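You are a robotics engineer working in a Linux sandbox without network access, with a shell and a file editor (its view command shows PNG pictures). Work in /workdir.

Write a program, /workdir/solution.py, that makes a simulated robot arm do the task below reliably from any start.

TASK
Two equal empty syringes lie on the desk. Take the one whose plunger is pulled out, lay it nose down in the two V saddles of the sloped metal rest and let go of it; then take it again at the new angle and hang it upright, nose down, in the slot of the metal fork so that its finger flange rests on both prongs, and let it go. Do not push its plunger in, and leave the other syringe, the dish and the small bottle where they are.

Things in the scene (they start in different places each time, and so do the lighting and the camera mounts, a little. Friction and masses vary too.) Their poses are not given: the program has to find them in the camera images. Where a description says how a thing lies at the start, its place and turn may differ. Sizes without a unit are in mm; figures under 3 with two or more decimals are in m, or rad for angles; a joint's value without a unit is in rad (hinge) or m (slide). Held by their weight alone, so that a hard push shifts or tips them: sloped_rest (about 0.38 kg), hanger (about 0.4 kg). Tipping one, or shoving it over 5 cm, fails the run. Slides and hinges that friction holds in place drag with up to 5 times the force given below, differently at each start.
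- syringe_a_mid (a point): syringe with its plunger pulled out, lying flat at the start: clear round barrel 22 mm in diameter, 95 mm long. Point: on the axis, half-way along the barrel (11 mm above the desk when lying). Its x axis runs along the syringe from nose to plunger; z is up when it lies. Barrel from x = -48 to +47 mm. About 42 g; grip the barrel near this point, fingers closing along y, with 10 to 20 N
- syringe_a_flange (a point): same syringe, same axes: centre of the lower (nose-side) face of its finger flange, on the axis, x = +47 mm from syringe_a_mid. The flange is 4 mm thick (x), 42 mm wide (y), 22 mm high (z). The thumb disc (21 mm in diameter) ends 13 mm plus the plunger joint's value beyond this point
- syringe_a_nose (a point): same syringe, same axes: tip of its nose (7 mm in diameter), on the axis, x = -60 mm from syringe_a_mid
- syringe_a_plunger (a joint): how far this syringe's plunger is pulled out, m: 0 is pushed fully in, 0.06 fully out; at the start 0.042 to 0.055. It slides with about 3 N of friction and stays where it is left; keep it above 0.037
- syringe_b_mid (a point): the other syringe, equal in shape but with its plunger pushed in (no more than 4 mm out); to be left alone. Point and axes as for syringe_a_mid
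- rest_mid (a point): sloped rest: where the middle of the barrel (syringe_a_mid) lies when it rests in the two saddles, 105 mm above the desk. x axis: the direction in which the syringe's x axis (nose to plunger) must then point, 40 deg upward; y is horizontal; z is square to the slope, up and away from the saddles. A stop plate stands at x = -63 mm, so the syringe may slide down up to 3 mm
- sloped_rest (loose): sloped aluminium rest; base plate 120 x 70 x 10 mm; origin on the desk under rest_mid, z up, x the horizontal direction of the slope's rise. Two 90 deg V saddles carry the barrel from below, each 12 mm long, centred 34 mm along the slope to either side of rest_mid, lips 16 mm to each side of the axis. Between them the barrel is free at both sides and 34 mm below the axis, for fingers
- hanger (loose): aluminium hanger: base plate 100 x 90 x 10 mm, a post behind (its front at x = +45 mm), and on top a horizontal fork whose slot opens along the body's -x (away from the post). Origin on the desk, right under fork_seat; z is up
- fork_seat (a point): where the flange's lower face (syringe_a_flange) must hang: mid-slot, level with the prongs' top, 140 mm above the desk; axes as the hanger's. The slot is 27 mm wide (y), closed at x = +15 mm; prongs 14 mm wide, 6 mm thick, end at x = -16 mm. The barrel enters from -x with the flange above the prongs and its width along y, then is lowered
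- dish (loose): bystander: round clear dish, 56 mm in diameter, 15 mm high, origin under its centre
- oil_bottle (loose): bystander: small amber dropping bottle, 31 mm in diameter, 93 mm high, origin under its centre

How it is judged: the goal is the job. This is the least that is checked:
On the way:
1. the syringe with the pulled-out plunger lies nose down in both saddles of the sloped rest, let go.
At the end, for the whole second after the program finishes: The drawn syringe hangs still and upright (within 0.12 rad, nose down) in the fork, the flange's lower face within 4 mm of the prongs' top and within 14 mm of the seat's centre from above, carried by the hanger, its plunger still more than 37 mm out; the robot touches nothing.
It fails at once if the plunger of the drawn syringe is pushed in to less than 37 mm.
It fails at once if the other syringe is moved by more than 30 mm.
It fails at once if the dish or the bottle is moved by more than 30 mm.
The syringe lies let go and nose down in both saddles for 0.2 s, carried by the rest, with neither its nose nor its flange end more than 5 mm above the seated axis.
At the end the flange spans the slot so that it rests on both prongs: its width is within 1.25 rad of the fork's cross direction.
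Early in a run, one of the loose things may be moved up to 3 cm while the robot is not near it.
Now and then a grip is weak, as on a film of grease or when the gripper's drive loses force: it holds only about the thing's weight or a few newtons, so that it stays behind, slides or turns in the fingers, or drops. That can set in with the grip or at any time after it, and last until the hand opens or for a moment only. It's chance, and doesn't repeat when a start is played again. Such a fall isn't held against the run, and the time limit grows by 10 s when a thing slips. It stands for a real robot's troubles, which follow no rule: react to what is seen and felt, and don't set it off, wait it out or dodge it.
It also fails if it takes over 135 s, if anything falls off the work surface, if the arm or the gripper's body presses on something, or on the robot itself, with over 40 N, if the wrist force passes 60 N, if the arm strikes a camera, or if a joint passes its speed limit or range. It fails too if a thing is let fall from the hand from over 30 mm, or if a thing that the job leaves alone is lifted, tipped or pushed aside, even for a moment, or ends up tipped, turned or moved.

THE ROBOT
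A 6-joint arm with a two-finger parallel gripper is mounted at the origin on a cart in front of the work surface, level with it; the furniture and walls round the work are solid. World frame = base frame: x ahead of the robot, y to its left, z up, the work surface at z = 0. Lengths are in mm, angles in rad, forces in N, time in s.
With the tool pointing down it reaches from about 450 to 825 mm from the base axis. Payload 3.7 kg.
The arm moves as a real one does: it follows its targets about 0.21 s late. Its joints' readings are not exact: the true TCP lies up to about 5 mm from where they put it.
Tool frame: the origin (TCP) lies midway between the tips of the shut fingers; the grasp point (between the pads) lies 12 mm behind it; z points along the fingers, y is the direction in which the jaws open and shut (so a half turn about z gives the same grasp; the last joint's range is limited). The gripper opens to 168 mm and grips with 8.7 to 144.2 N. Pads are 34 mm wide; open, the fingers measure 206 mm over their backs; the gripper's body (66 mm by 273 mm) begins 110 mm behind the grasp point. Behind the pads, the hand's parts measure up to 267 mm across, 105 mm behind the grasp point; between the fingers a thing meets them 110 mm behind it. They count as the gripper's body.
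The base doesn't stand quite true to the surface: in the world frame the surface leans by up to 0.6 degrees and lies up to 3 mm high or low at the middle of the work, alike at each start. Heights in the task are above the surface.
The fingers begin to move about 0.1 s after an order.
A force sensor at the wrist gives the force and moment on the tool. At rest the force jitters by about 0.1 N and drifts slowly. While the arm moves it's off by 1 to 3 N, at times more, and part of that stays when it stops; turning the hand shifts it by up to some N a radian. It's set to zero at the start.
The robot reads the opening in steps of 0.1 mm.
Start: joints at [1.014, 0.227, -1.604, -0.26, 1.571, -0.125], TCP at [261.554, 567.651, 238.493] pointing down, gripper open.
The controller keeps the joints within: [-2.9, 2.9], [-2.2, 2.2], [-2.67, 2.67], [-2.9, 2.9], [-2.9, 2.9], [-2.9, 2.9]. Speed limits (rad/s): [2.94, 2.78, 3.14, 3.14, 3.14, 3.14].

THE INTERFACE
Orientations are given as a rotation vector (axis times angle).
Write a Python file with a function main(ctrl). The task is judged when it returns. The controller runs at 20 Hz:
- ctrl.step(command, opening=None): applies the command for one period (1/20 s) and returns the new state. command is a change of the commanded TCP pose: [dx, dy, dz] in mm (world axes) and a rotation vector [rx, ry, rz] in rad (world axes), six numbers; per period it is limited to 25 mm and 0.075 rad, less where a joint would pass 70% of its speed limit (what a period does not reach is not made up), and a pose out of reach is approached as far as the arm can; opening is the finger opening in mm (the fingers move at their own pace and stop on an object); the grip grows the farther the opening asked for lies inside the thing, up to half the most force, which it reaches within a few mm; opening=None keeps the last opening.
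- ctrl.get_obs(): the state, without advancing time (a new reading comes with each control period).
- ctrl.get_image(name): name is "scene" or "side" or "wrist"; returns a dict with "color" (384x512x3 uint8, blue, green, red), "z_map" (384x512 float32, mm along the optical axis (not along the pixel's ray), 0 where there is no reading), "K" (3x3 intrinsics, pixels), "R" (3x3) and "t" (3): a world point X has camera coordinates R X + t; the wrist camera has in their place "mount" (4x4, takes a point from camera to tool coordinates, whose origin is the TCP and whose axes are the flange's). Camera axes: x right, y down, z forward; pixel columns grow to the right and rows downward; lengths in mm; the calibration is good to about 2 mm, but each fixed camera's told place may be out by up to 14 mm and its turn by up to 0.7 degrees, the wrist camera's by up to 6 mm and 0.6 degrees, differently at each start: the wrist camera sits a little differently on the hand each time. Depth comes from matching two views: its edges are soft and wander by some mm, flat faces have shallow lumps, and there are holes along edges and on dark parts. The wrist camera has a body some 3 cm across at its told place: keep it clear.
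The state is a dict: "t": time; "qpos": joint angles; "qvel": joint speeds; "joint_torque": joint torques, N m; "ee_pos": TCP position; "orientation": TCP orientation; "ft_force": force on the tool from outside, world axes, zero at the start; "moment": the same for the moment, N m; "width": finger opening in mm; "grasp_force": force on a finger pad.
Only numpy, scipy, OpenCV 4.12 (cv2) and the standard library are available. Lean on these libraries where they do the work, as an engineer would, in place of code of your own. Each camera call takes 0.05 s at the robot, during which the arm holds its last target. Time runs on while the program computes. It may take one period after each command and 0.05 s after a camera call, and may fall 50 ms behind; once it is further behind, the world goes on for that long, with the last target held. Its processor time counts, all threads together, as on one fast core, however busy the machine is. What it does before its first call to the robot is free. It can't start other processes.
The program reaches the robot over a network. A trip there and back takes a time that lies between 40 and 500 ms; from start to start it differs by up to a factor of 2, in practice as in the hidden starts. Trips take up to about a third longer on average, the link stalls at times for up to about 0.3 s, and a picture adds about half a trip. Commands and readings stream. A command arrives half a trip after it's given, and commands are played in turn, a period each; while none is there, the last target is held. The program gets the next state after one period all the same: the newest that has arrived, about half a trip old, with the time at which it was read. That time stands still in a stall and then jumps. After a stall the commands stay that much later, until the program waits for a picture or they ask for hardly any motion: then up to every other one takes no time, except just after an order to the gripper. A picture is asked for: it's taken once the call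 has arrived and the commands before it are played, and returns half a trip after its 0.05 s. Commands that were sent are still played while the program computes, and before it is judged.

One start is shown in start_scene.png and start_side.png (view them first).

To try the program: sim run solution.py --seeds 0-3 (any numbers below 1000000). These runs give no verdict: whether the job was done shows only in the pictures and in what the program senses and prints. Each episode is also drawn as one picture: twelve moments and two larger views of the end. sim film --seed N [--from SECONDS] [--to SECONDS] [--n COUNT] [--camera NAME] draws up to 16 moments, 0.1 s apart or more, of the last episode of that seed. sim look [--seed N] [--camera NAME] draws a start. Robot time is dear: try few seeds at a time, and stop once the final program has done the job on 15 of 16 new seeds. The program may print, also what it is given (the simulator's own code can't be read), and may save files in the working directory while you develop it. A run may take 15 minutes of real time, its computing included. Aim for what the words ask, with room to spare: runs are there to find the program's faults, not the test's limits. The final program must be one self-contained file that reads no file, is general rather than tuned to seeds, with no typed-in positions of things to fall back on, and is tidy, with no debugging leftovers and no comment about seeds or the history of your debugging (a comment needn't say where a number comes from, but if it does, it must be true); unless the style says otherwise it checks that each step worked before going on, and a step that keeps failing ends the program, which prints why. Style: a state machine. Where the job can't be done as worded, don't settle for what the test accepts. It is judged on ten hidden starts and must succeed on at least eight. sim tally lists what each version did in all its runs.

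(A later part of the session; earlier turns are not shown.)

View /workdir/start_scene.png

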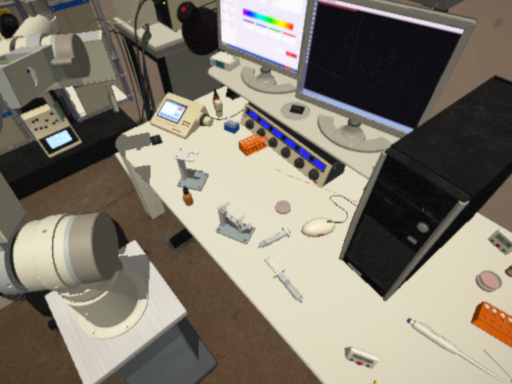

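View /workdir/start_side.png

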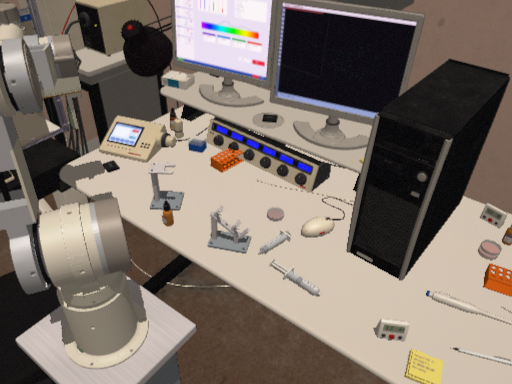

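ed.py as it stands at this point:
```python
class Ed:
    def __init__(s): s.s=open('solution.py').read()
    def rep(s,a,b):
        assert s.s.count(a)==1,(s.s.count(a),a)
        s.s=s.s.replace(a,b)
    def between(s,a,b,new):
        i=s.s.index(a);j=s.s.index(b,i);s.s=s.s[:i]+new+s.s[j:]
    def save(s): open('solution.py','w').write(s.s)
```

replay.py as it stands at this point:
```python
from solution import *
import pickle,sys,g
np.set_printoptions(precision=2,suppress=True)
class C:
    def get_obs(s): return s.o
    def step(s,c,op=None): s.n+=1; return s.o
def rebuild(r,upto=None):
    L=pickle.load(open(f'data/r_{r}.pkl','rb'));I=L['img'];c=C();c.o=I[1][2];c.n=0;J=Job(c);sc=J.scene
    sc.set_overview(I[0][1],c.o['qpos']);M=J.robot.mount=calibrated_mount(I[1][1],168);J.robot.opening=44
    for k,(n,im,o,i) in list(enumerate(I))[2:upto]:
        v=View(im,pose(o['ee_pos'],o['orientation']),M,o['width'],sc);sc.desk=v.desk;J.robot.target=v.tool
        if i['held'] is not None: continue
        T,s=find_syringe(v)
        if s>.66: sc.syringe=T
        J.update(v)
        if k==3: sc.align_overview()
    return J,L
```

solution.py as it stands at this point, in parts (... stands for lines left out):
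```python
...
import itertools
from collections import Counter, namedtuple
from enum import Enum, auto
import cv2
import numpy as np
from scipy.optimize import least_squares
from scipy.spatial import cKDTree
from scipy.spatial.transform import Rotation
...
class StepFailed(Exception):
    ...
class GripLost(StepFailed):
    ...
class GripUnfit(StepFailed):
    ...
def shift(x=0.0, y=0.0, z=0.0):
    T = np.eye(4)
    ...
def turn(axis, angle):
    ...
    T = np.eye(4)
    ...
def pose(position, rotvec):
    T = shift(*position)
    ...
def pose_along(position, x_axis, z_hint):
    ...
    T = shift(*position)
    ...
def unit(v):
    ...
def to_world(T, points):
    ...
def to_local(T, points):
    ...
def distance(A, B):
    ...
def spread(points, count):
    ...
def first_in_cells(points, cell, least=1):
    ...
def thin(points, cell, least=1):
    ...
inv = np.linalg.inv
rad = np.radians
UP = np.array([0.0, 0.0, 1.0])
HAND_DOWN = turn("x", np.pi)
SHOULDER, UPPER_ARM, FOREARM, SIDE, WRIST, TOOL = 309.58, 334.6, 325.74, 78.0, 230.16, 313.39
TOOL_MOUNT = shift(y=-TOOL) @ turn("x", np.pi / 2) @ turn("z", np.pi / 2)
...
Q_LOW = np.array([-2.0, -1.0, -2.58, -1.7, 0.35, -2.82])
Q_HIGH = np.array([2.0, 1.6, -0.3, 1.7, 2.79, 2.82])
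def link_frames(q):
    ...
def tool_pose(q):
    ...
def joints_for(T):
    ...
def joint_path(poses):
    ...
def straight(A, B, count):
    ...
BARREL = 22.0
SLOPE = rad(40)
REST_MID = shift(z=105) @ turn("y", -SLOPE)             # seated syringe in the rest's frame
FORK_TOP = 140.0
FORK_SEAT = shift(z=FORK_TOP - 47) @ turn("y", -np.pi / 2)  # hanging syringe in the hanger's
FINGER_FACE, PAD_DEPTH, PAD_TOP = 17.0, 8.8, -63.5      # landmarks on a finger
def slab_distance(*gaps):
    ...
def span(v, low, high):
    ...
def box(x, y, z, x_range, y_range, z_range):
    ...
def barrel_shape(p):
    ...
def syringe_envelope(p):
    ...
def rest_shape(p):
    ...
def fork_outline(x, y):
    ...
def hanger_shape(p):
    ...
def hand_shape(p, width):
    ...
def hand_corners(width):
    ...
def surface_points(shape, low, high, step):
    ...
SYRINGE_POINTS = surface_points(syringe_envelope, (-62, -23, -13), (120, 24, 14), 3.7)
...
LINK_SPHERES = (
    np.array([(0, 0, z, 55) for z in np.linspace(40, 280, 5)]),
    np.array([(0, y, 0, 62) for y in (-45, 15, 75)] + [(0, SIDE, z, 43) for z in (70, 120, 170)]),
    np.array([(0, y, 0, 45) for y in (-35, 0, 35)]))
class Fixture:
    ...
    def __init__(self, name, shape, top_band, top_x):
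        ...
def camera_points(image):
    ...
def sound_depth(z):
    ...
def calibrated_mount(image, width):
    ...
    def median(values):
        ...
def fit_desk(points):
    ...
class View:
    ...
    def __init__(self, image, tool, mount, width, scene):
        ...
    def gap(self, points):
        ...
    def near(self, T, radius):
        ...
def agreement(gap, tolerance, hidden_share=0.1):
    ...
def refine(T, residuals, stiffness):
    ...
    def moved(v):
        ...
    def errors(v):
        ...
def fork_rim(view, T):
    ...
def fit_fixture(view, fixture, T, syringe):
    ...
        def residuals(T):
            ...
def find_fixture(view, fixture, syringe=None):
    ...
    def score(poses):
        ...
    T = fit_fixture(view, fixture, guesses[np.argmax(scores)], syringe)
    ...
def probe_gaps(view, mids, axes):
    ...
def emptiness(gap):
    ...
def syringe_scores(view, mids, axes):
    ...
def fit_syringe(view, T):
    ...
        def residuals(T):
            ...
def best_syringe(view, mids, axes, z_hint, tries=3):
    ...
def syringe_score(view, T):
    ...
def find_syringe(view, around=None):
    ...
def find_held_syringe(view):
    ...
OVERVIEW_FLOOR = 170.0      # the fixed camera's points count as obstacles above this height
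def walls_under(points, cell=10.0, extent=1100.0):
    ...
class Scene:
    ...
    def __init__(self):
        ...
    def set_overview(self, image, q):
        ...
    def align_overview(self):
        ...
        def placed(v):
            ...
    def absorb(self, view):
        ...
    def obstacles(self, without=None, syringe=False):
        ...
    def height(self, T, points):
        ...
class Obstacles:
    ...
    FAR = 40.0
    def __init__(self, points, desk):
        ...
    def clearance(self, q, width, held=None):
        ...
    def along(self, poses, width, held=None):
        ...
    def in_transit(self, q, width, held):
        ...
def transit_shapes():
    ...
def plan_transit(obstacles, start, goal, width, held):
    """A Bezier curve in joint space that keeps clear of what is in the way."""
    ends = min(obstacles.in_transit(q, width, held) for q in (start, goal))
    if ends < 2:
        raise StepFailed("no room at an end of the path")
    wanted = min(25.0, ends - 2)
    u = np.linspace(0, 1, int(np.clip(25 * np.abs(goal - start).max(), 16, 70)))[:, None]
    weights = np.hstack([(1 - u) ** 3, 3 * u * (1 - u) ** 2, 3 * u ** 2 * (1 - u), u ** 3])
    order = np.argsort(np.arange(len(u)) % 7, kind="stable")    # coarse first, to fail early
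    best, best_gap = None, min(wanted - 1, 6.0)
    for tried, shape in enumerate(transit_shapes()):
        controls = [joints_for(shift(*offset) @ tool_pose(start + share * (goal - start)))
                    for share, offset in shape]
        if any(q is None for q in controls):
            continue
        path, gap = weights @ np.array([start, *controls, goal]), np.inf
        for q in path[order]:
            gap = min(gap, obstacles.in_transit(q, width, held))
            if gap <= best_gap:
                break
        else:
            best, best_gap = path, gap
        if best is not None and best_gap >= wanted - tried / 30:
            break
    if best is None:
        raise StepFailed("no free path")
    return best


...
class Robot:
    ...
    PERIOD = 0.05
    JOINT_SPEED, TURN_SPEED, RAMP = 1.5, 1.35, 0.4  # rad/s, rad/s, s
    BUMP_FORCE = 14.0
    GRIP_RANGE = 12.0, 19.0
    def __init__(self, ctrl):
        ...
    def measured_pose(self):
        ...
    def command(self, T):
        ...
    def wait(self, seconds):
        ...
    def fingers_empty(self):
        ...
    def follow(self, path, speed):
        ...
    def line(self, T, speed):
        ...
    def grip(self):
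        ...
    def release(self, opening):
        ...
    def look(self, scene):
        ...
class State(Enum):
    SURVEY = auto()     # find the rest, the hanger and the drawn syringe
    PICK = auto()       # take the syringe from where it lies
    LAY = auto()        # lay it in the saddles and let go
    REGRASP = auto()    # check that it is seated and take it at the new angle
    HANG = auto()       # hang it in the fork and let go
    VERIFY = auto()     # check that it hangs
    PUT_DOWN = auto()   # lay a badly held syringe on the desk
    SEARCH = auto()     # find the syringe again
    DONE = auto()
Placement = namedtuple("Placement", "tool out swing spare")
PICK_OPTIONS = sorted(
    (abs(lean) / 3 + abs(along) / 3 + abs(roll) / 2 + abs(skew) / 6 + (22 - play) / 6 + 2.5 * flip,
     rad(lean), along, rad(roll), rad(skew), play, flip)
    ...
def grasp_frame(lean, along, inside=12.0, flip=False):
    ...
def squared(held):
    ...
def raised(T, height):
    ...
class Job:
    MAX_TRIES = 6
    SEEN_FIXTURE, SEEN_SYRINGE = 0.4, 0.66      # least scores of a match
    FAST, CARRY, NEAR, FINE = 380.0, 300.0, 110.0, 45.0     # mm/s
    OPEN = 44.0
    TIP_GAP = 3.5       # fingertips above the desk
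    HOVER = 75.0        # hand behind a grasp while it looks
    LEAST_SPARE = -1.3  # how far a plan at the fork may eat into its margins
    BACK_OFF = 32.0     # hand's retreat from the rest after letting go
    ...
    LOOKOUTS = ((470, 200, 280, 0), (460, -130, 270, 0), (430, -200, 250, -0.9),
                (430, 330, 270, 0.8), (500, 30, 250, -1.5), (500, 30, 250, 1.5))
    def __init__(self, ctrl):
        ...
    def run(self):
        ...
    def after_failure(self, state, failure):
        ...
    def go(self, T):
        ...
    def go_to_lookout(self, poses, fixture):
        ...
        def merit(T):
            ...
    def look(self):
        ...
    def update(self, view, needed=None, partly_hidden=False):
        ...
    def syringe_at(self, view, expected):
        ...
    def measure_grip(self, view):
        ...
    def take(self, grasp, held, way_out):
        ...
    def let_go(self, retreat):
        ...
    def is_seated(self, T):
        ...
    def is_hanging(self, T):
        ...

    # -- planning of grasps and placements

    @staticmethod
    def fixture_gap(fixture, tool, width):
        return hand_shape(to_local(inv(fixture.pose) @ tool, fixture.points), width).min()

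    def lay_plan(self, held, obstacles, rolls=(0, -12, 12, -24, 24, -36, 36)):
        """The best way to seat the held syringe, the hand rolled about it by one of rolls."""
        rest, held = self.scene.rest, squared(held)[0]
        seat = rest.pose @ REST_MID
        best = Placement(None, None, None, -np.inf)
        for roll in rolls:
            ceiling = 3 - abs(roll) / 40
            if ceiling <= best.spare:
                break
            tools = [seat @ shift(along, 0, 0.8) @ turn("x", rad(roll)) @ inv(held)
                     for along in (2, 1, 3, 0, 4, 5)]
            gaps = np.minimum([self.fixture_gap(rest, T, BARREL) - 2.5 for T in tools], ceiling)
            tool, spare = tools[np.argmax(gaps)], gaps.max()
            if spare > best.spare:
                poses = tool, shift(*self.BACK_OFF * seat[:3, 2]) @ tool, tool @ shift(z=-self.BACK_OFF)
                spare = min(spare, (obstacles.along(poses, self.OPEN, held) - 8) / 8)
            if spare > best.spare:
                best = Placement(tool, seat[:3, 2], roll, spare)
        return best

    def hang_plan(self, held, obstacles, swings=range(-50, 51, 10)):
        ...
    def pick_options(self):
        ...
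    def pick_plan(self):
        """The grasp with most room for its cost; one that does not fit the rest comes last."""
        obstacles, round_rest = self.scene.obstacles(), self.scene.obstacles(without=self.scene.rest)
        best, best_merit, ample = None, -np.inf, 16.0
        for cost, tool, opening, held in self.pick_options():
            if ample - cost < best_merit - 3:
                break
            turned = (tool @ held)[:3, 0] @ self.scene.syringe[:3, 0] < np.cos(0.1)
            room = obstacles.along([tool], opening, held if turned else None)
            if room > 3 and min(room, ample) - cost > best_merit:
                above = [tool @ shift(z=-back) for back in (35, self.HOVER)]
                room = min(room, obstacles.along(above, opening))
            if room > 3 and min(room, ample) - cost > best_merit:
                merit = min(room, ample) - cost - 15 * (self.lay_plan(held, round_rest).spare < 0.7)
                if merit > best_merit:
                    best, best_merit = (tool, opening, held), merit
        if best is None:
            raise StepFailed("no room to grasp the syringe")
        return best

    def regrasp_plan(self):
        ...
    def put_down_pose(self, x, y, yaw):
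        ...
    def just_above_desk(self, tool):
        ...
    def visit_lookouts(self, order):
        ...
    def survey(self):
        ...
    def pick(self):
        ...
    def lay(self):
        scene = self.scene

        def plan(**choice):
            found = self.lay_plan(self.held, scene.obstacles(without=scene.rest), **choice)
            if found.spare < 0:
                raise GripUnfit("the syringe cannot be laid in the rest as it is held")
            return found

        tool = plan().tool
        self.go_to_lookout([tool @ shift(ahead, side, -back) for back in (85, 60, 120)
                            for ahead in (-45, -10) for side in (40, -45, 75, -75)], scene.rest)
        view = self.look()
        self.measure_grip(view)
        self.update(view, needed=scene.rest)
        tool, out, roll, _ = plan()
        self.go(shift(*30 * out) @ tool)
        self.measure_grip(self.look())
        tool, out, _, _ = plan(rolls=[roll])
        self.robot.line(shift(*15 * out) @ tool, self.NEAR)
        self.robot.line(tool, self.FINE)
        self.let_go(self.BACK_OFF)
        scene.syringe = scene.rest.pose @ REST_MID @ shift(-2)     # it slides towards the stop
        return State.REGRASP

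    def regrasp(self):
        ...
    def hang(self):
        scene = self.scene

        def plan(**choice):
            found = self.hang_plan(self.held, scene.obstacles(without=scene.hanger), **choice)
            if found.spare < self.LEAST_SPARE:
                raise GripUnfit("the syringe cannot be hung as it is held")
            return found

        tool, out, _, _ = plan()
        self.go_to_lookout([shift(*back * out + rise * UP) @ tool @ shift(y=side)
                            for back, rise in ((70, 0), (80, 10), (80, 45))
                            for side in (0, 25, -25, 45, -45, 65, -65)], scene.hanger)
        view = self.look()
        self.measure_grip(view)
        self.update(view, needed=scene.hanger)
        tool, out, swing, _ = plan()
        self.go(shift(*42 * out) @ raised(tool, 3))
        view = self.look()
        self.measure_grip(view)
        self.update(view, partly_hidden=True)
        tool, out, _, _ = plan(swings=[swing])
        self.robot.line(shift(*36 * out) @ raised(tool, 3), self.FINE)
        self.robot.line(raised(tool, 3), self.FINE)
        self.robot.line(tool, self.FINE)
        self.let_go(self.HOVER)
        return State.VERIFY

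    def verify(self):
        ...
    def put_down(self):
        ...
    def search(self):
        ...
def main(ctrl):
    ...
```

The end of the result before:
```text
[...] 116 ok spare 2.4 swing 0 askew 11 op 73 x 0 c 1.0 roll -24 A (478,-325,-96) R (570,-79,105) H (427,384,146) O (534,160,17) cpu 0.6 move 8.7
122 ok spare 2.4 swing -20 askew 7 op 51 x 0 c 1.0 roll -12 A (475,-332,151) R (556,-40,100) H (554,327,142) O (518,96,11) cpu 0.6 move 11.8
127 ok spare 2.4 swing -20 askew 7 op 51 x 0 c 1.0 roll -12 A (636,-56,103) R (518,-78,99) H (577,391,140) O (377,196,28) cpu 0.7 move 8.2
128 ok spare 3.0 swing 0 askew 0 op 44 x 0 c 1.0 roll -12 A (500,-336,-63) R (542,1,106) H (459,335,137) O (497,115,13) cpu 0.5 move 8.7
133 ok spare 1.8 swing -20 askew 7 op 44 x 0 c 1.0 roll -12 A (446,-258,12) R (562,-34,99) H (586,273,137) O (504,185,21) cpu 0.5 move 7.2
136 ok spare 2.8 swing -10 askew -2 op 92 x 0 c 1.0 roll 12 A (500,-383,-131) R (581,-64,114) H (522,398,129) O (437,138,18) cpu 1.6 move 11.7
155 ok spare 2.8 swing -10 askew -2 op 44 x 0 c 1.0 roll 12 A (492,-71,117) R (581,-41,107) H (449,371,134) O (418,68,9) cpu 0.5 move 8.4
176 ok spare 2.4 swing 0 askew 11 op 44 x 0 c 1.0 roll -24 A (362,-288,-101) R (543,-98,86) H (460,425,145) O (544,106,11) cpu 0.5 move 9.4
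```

```bash
cd /workdir; python3 - <<'E'
from ed import *
e=Ed()
e.between('    ends = min(obstacles.in_transit','    if best is None:\n        raise StepFailed("no free path")','''    ends = [obstacles.in_transit(q, width, held) for q in (start, goal)]
    if min(ends) < 2:
        raise StepFailed("no room at an end of the path")
    u = np.linspace(0, 1, int(np.clip(25 * np.abs(goal - start).max(), 16, 70)))[:, None]
    weights = np.hstack([(1 - u) ** 3, 3 * u * (1 - u) ** 2, 3 * u ** 2 * (1 - u), u ** 3])
    order = np.argsort(np.arange(len(u)) % 7, kind="stable")    # coarse first, to fail early
    best, best_share = None, 0.45
    for tried, shape in enumerate(transit_shapes()):
        controls = [joints_for(shift(*offset) @ tool_pose(start + share * (goal - start)))
                    for share, offset in shape]
        if any(q is None for q in controls):
            continue
        path, share = weights @ np.array([start, *controls, goal]), np.inf
        # The room wanted grows to 25 mm from what there is at the two ends.
        wanted = np.minimum(25, np.minimum(*(0.8 * room + 50 * np.abs(path - q).max(axis=1)
                                             for room, q in zip(ends, (start, goal)))))
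        for k in order:
            share = min(share, obstacles.in_transit(path[k], width, held) / wanted[k])
            if share <= best_share:
                break
        else:
            best, best_share = path, share
        if best is not None and best_share >= 1 - tried / 700:
            break
''')
e.rep('rolls=(0, -12, 12, -24, 24, -36, 36)','rolls=(0, -12, 12, -24, 24, -36, 36, -48)')
e.rep('''for back in (85, 60, 120)
                            for ahead in (-45, -10) for side in (40, -45, 75, -75)], scene.rest)''','''for back in (85, 60, 120, 35)
                            for ahead in (-45, 0) for side in (40, -45, 75, -75)], scene.rest)''')
e.rep('for back, rise in ((70, 0), (80, 10), (80, 45))','for back, rise in ((70, 3), (80, 10), (80, 45))')
e.save()
s=open('t3.py').read().replace("(85, 60, 120) for ahead in (-45, -10)","(85,60,120,35) for ahead in (-45,0)").replace("((70,0),","((70,3),");open('t3.py','w').write(s)
E
export OPENBLAS_NUM_THREADS=1; for i in 0 1 2 3; do python3 mc.py $((i*50)) $((i*50+50)) > mc$i.txt & done; wait; cat mc?.txt > mc.txt; grep -c ok mc.txt; grep FAIL mc.txt; awk '{print $(NF-2)}' mc.txt | sort -n | awk '{a[NR]=$1}END{print a[100],a[180],a[NR]}'
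cat solution.py hooks.py > dev.py; sim run dev.py --seeds 13 | grep -v drawn
mk(){ (cat solution.py; sed "s/^FAULT=None/$1/" hooks.py) > dev.py; }
mk "FAULT=(lambda j:j._st=='lay' and j.robot.target[2,3]>85 and j.held is not None,12,30.)"; sim run dev.py --seeds 14
mk "FAULT=(lambda j:j._st=='hang' and j.robot.target[2,0]>.8,3,22.3)"; sim run dev.py --seeds 15
mk "PICK_OPTIONS[:]=[p for p in PICK_OPTIONS if p[-1]];FAULT=None"; sim run dev.py --seeds 16
```

```text
191
41 FAIL lay ["if sp<0: raise GripUnfit('lay')"] A (506,-129,-57) R (649,-107,96) H (644,313,135) O (506,226,24) cpu 2.8 move 1.2
54 FAIL no grasp fits both the rest and the fork ["g,h=tm('regrasp',J.regrasp_plan)"] A (449,-175,82) R (639,147,124) H (616,285,115) O (429,112,14) cpu 0.5 move 3.8
98 FAIL no grasp fits both the rest and the fork ["g,h=tm('regrasp',J.regrasp_plan)"] A (387,-304,-104) R (554,97,104) H (476,205,116) O (396,134,18) cpu 0.9 move 5.9
107 FAIL no grasp fits both the rest and the fork ["g,h=tm('regrasp',J.regrasp_plan)"] A (418,-245,35) R (617,161,122) H (620,319,131) O (408,161,22) cpu 0.5 move 3.8
112 FAIL lay ["if sp<0: raise GripUnfit('lay')"] A (517,-320,80) R (442,-74,93) H (412,344,150) O (521,241,25) cpu 0.9 move 2.0
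132 FAIL lay ["if sp<0: raise GripUnfit('lay')"] A (585,-165,-164) R (549,175,126) H (466,428,126) O (434,215,27) cpu 1.0 move 2.6
171 FAIL no grasp fits both the rest and the fork ["g,h=tm('regrasp',J.regrasp_plan)"] A (481,-78,-112) R (533,105,97) H (471,243,138) O (382,155,22) cpu 0.8 move 6.0
184 FAIL no grasp fits both the rest and the fork ["g,h=tm('regrasp',J.regrasp_plan)"] A (463,-114,99) R (640,151,109) H (563,267,112) O (431,99,13) cpu 0.7 move 3.8
194 FAIL no room at an end of the path ['go([shift(*back * out + rise * UP) @ too'] A (534,-285,-150) R (558,87,111) H (562,247,140) O (423,129,17) cpu 1.3 move 10.7
0.6 1.0 4.5
seed 13: ran (44.0 s, 2.86 s of it while the program computed)
  peaks (forces smoothed over 0.04 s; joint_speed as a share of its limit): {'wrist_N': 3.18, 'joint_speed': 0.44}
  printed:
       0.0 s  SURVEY
       6.6 s  PICK
            held [-5.4  0.2 -7.8] yaw 0.4 pitch -0.3 roll -0.0 score 0.88 F 16.6 w 21.75 op 21.30
      15.1 s  LAY
            held [-5.3 -0.1 -7.8] yaw 0.4 pitch -0.3 roll 0.2 score 0.86 F 16.3 w 21.75 op 21.30
             rest [528.7 -76.7   4.1] yaw 111.2 pitch 0.3 roll -0.1 0.77
            held [-5.3  0.3 -7.8] yaw 0.2 pitch -0.5 roll -0.7 score 0.87 F 16.3 w 21.75 op 21.30
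      23.5 s  REGRASP
             rest [529.4 -77.    3.8] yaw 111.8 pitch 0.3 roll -0.3 0.59
            in rest [-3.2 -0.4 -0.1] yaw -0.4 pitch 0.1 roll -23.3
            held [ -5.6   0.2 -13.1] yaw 0.4 pitch -20.9 roll -10.2 score 0.94 F 15.8 w 21.75 op 21.30
      31.7 s  HANG
            held [ -5.5   0.4 -13.2] yaw 0.5 pitch -20.8 roll -10.7 score 0.91 F 16.2 w 21.61 op 21.30
             hanger [584.5 275.8   4.4] yaw 142.0 pitch 0.4 roll 0.1 0.91
            held [ -5.5   0.1 -13.2] yaw 0.6 pitch -20.9 roll -11.4 score 0.85 F 16.2 w 21.61 op 21.30
             hanger [584.7 275.4   4.6] yaw 141.8 pitch 0.3 roll 0.1 0.84
      41.4 s  VERIFY
            in fork [47.1 -0.6  0.7] yaw -0.4 pitch 0.8 roll -19.1
      42.5 s  done: the syringe hangs in the fork
    data/r_4c6f.pkl
    max force {'survey': 3.8, 'pick': 4.9, 'lay': 4.1, 'regrasp': 3.4, 'hang': 3.3, 'verify': 2.0} max grip 16.7
1 run
seed 14: ran (55.25 s, 1.95 s of it while the program computed)
  peaks (forces smoothed over 0.04 s; joint_speed as a share of its limit): {'wrist_N': 5.3, 'joint_speed': 0.47}
  printed:
       0.0 s  SURVEY
       6.8 s  PICK
            held [-0.2 -0.6 -7. ] yaw 0.6 pitch -0.4 roll -0.6 score 0.87 F 16.8 w 21.75 op 21.30
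      15.1 s  LAY
       FAULT injected
      17.6 s  LAY: the syringe is not in the hand
      17.6 s  SEARCH
            in rest [-146.4   72.9   -0.3] yaw -0.5 pitch -39.8 roll -3.0
      19.9 s  PICK
            held [ 0.  -0.7 -6.8] yaw 0.3 pitch -0.4 roll 0.2 score 0.88 F 16.8 w 21.75 op 21.30
      27.5 s  LAY
            held [ 0.  -0.6 -6.8] yaw 0.6 pitch -0.6 roll -0.2 score 0.88 F 16.8 w 21.75 op 21.30
             rest [459.1 -24.4   2.9] yaw 98.2 pitch -0.2 roll 0.4 0.73
            held [ 0.  -0.6 -6.8] yaw 0.6 pitch -0.5 roll -1.9 score 0.86 F 16.8 w 21.75 op 21.30
      35.2 s  REGRASP
             rest [459.2 -24.    3.2] yaw 97.5 pitch -0.2 roll 0.1 0.51
            in rest [-2.3 -0.7 -0.4] yaw 0.1 pitch 0.2 roll 2.4
            held [ -1.6  -0.3 -13.7] yaw 0.2 pitch -21.1 roll -13.2 score 0.96 F 16.5 w 21.75 op 21.30
      42.7 s  HANG
            held [ -1.8  -0.  -13.8] yaw -0.1 pitch -21.3 roll -13.9 score 0.96 F 16.6 w 21.75 op 21.30
             hanger [598.  335.5   4.1] yaw 147.7 pitch 0.4 roll 0.1 0.91
            held [ -1.8  -0.4 -13.7] yaw 0.2 pitch -21.1 roll -13.8 score 0.97 F 16.6 w 21.75 op 21.30
             hanger [598.1 335.5   4.2] yaw 147.7 pitch 0.4 roll 0.2 0.90
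      52.7 s  VERIFY
            in fork [47.1  0.3  0. ] yaw -0.3 pitch 0.1 roll -25.9
      53.7 s  done: the syringe hangs in the fork
    data/r_08a0.pkl
    max force {'survey': 3.9, 'pick': 5.4, 'lay': 2.8, 'search': 0.4, 'regrasp': 4.3, 'hang': 3.7, 'verify': 1.3} max grip 16.9
seed 14 drawn, picture: /workdir/pics/film_27_14.png
1 run
seed 15: ran (81.6 s, 3.81 s of it while the program computed)
  peaks (forces smoothed over 0.04 s; joint_speed as a share of its limit): {'wrist_N': 4.12, 'joint_speed': 0.48}
  printed:
       0.0 s  SURVEY
       6.5 s  PICK
            held [ 0.6 -0.3 -6.6] yaw 0.3 pitch -0.4 roll -0.5 score 0.89 F 16.6 w 21.75 op 21.30
      15.5 s  LAY
            held [ 0.6 -0.3 -6.6] yaw 0.2 pitch -0.4 roll -1.5 score 0.85 F 16.6 w 21.75 op 21.30
             rest [534.9  37.    2.2] yaw 86.0 pitch -0.7 roll 0.2 0.74
            held [ 0.6 -0.3 -6.6] yaw 0.4 pitch -0.3 roll 0.0 score 0.82 F 16.6 w 21.75 op 21.30
      25.5 s  REGRASP
             rest [534.8  37.4   2.7] yaw 85.8 pitch -0.8 roll 0.1 0.46
            in rest [-2.2  0.  -0.7] yaw 0.3 pitch 0.1 roll -1.9
            held [ -0.9  -0.3 -13.1] yaw 0.6 pitch -33.1 roll -21.9 score 0.81 F 16.2 w 21.75 op 21.30
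      35.0 s  HANG
       FAULT injected
            held [-20.1  -0.4  -3.7] yaw 0.3 pitch -20.9 roll -17.3 score 0.96 F 17.0 w 21.75 op 21.30
             hanger [498.5 224.5   1.2] yaw 133.7 pitch -0.6 roll 0.3 0.88
      38.5 s  HANG: the syringe cannot be hung as it is held
      38.5 s  PUT_DOWN
            held [-20.2  -0.4  -3.7] yaw 0.3 pitch -20.8 roll -17.1 score 0.93 F 17.0 w 21.75 op 21.30
      45.4 s  SEARCH
            in rest [-271.   101.3  100.1] yaw -45.4 pitch -30.0 roll -22.4
      46.5 s  PICK
            held [ 0.8 -0.5 -6.3] yaw 0.2 pitch -0.3 roll -0.2 score 0.88 F 16.6 w 21.75 op 21.30
      53.5 s  LAY
            held [ 0.7 -0.3 -6.3] yaw 0.6 pitch -0.3 roll -0.6 score 0.86 F 16.6 w 21.75 op 21.30
             rest [534.   38.2   3.2] yaw 86.0 pitch -0.7 roll 0.3 0.73
            held [ 0.7 -0.3 -6.3] yaw 0.0 pitch -0.2 roll -0.3 score 0.86 F 16.6 w 21.75 op 21.30
      61.5 s  REGRASP
             rest [533.7  38.1   3.3] yaw 85.9 pitch -0.8 roll 0.1 0.65
            in rest [-2.9  0.7 -0.6] yaw 0.4 pitch -0.0 roll -4.5
            held [ -1.1  -0.4 -14.5] yaw 0.7 pitch -32.7 roll 22.2 score 0.87 F 16.5 w 21.61 op 21.30
      69.5 s  HANG
            held [ -1.2  -0.3 -14.6] yaw 0.5 pitch -32.7 roll 22.3 score 0.85 F 16.2 w 21.61 op 21.30
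             hanger [498.3 224.5   1.3] yaw 134.2 pitch -0.6 roll 0.3 0.91
            held [ -1.2  -0.4 -14.5] yaw 0.9 pitch -32.8 roll 22.3 score 0.91 F 16.2 w 21.61 op 21.30
             hanger [498.3 224.9   1.9] yaw 134.2 pitch -0.7 roll 0.4 0.72
      79.0 s  VERIFY
            in fork [47.4  0.2  0.4] yaw 0.0 pitch -0.2 roll -24.3
      80.1 s  done: the syringe hangs in the fork
    data/r_e2a3.pkl
    max force {'survey': 4.9, 'pick': 3.8, 'lay': 3.8, 'regrasp': 4.4, 'hang': 3.6, 'put_down': 3.7, 'search': 1.2, 'verify': 1.6} max grip 17.3
seed 15 drawn, picture: /workdir/pics/film_28_15.png
1 run
seed 16: ran (94.02 s, 3.64 s of it while the program computed)
  peaks (forces smoothed over 0.04 s; joint_speed as a share of its limit): {'wrist_N': 5.12, 'joint_speed': 0.39}
  printed:
       0.0 s  SURVEY
       7.1 s  PICK
            held [21.3  0.2 -8.4] yaw -179.5 pitch 0.1 roll 0.0 score 0.72 F 16.6 w 21.75 op 21.30
      16.7 s  LAY
      16.7 s  LAY: the syringe cannot be laid in the rest as it is held
      16.7 s  PUT_DOWN
            held [21.4  0.1 -8.3] yaw -179.8 pitch 0.1 roll 0.0 score 0.73 F 16.6 w 21.75 op 21.30
      22.5 s  SEARCH
            in rest [-213.9  330.5   54.9] yaw -31.6 pitch -35.1 roll -16.7
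      23.7 s  PICK
      30.8 s  PICK: the syringe is felt in the hand but not well seen
      30.8 s  PUT_DOWN
      36.3 s  SEARCH
            in rest [-215.1  330.7   56.1] yaw -32.2 pitch -35.0 roll -16.7
      37.5 s  PICK
      44.5 s  PICK: the syringe is felt in the hand but not well seen
      44.5 s  PUT_DOWN
      50.0 s  SEARCH
            in rest [-214.5  330.6   55.5] yaw -31.4 pitch -35.3 roll -15.2
      51.2 s  PICK
      58.3 s  PICK: the syringe is felt in the hand but not well seen
      58.3 s  PUT_DOWN
      63.8 s  SEARCH
            in rest [-214.6  331.    55.6] yaw -31.4 pitch -35.2 roll -14.7
      64.9 s  PICK
      72.0 s  PICK: the syringe is felt in the hand but not well seen
      72.0 s  PUT_DOWN
      77.4 s  SEARCH
            in rest [-214.8  331.1   55.9] yaw -30.8 pitch -35.3 roll -16.4
      78.6 s  PICK
      85.6 s  PICK: the syringe is felt in the hand but not well seen
      85.6 s  PUT_DOWN
      91.2 s  SEARCH
            in rest [-214.8  331.    55.8] yaw -31.1 pitch -35.3 roll -16.1
    giving up: PICK keeps failing; last trouble: PICK: the syringe is felt in the hand but not well seen
    data/r_5846.pkl
    max force {'survey': 4.7, 'pick': 5.7, 'put_down': 3.8, 'search': 2.4} max grip 16.9
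seed 16 drawn, picture: /workdir/pics/film_29_16.png
1 run
```

```bash
cd /workdir; cat > t9.py <<'E'
from replay import *
L=pickle.load(open('data/r_5846.pkl','rb'));I=L['img'];M=calibrated_mount(I[1][1],168);sc=Scene();rows=[]
for n,im,o,i in [x for x in I if x[3]['held'] is not None and x[3]['state']=='pick'][:2]:
    v=View(im,pose(o['ee_pos'],o['orientation']),M,o['width'],sc);T=v.tool@i['held'];P=to_local(T,v.points);P=P[(abs(P[:,1])<25)&(abs(P[:,2])<25)];print(i['held'][:3,3])
    R=fit_syringe(v,T);print((inv(v.tool)@R)[:3,3],syringe_score(v,R))
    rows.append(g.pad([cv2.resize(im['color'][130:300,200:350],None,fx=3,fy=3),g.vpad([g.plot(P,g.col(P[:,1],-12,12),0,2,(-75,60),(-20,20),7),g.plot(P,g.col(P[:,2],-12,12),0,1,(-75,60),(-20,20),7)])]))
cv2.imwrite('m.png',g.vpad(rows))
E
python3 t9.py
```

View /workdir/m.png

View /workdir/pics/film_28_15.png

```text
[18.    0.   -7.27]
[21.38  0.23 -8.4 ] 0.7154515578034535
[-0.    0.   -7.16]
[ 0.55 -0.07 -6.68] 0.5908294207303235
```

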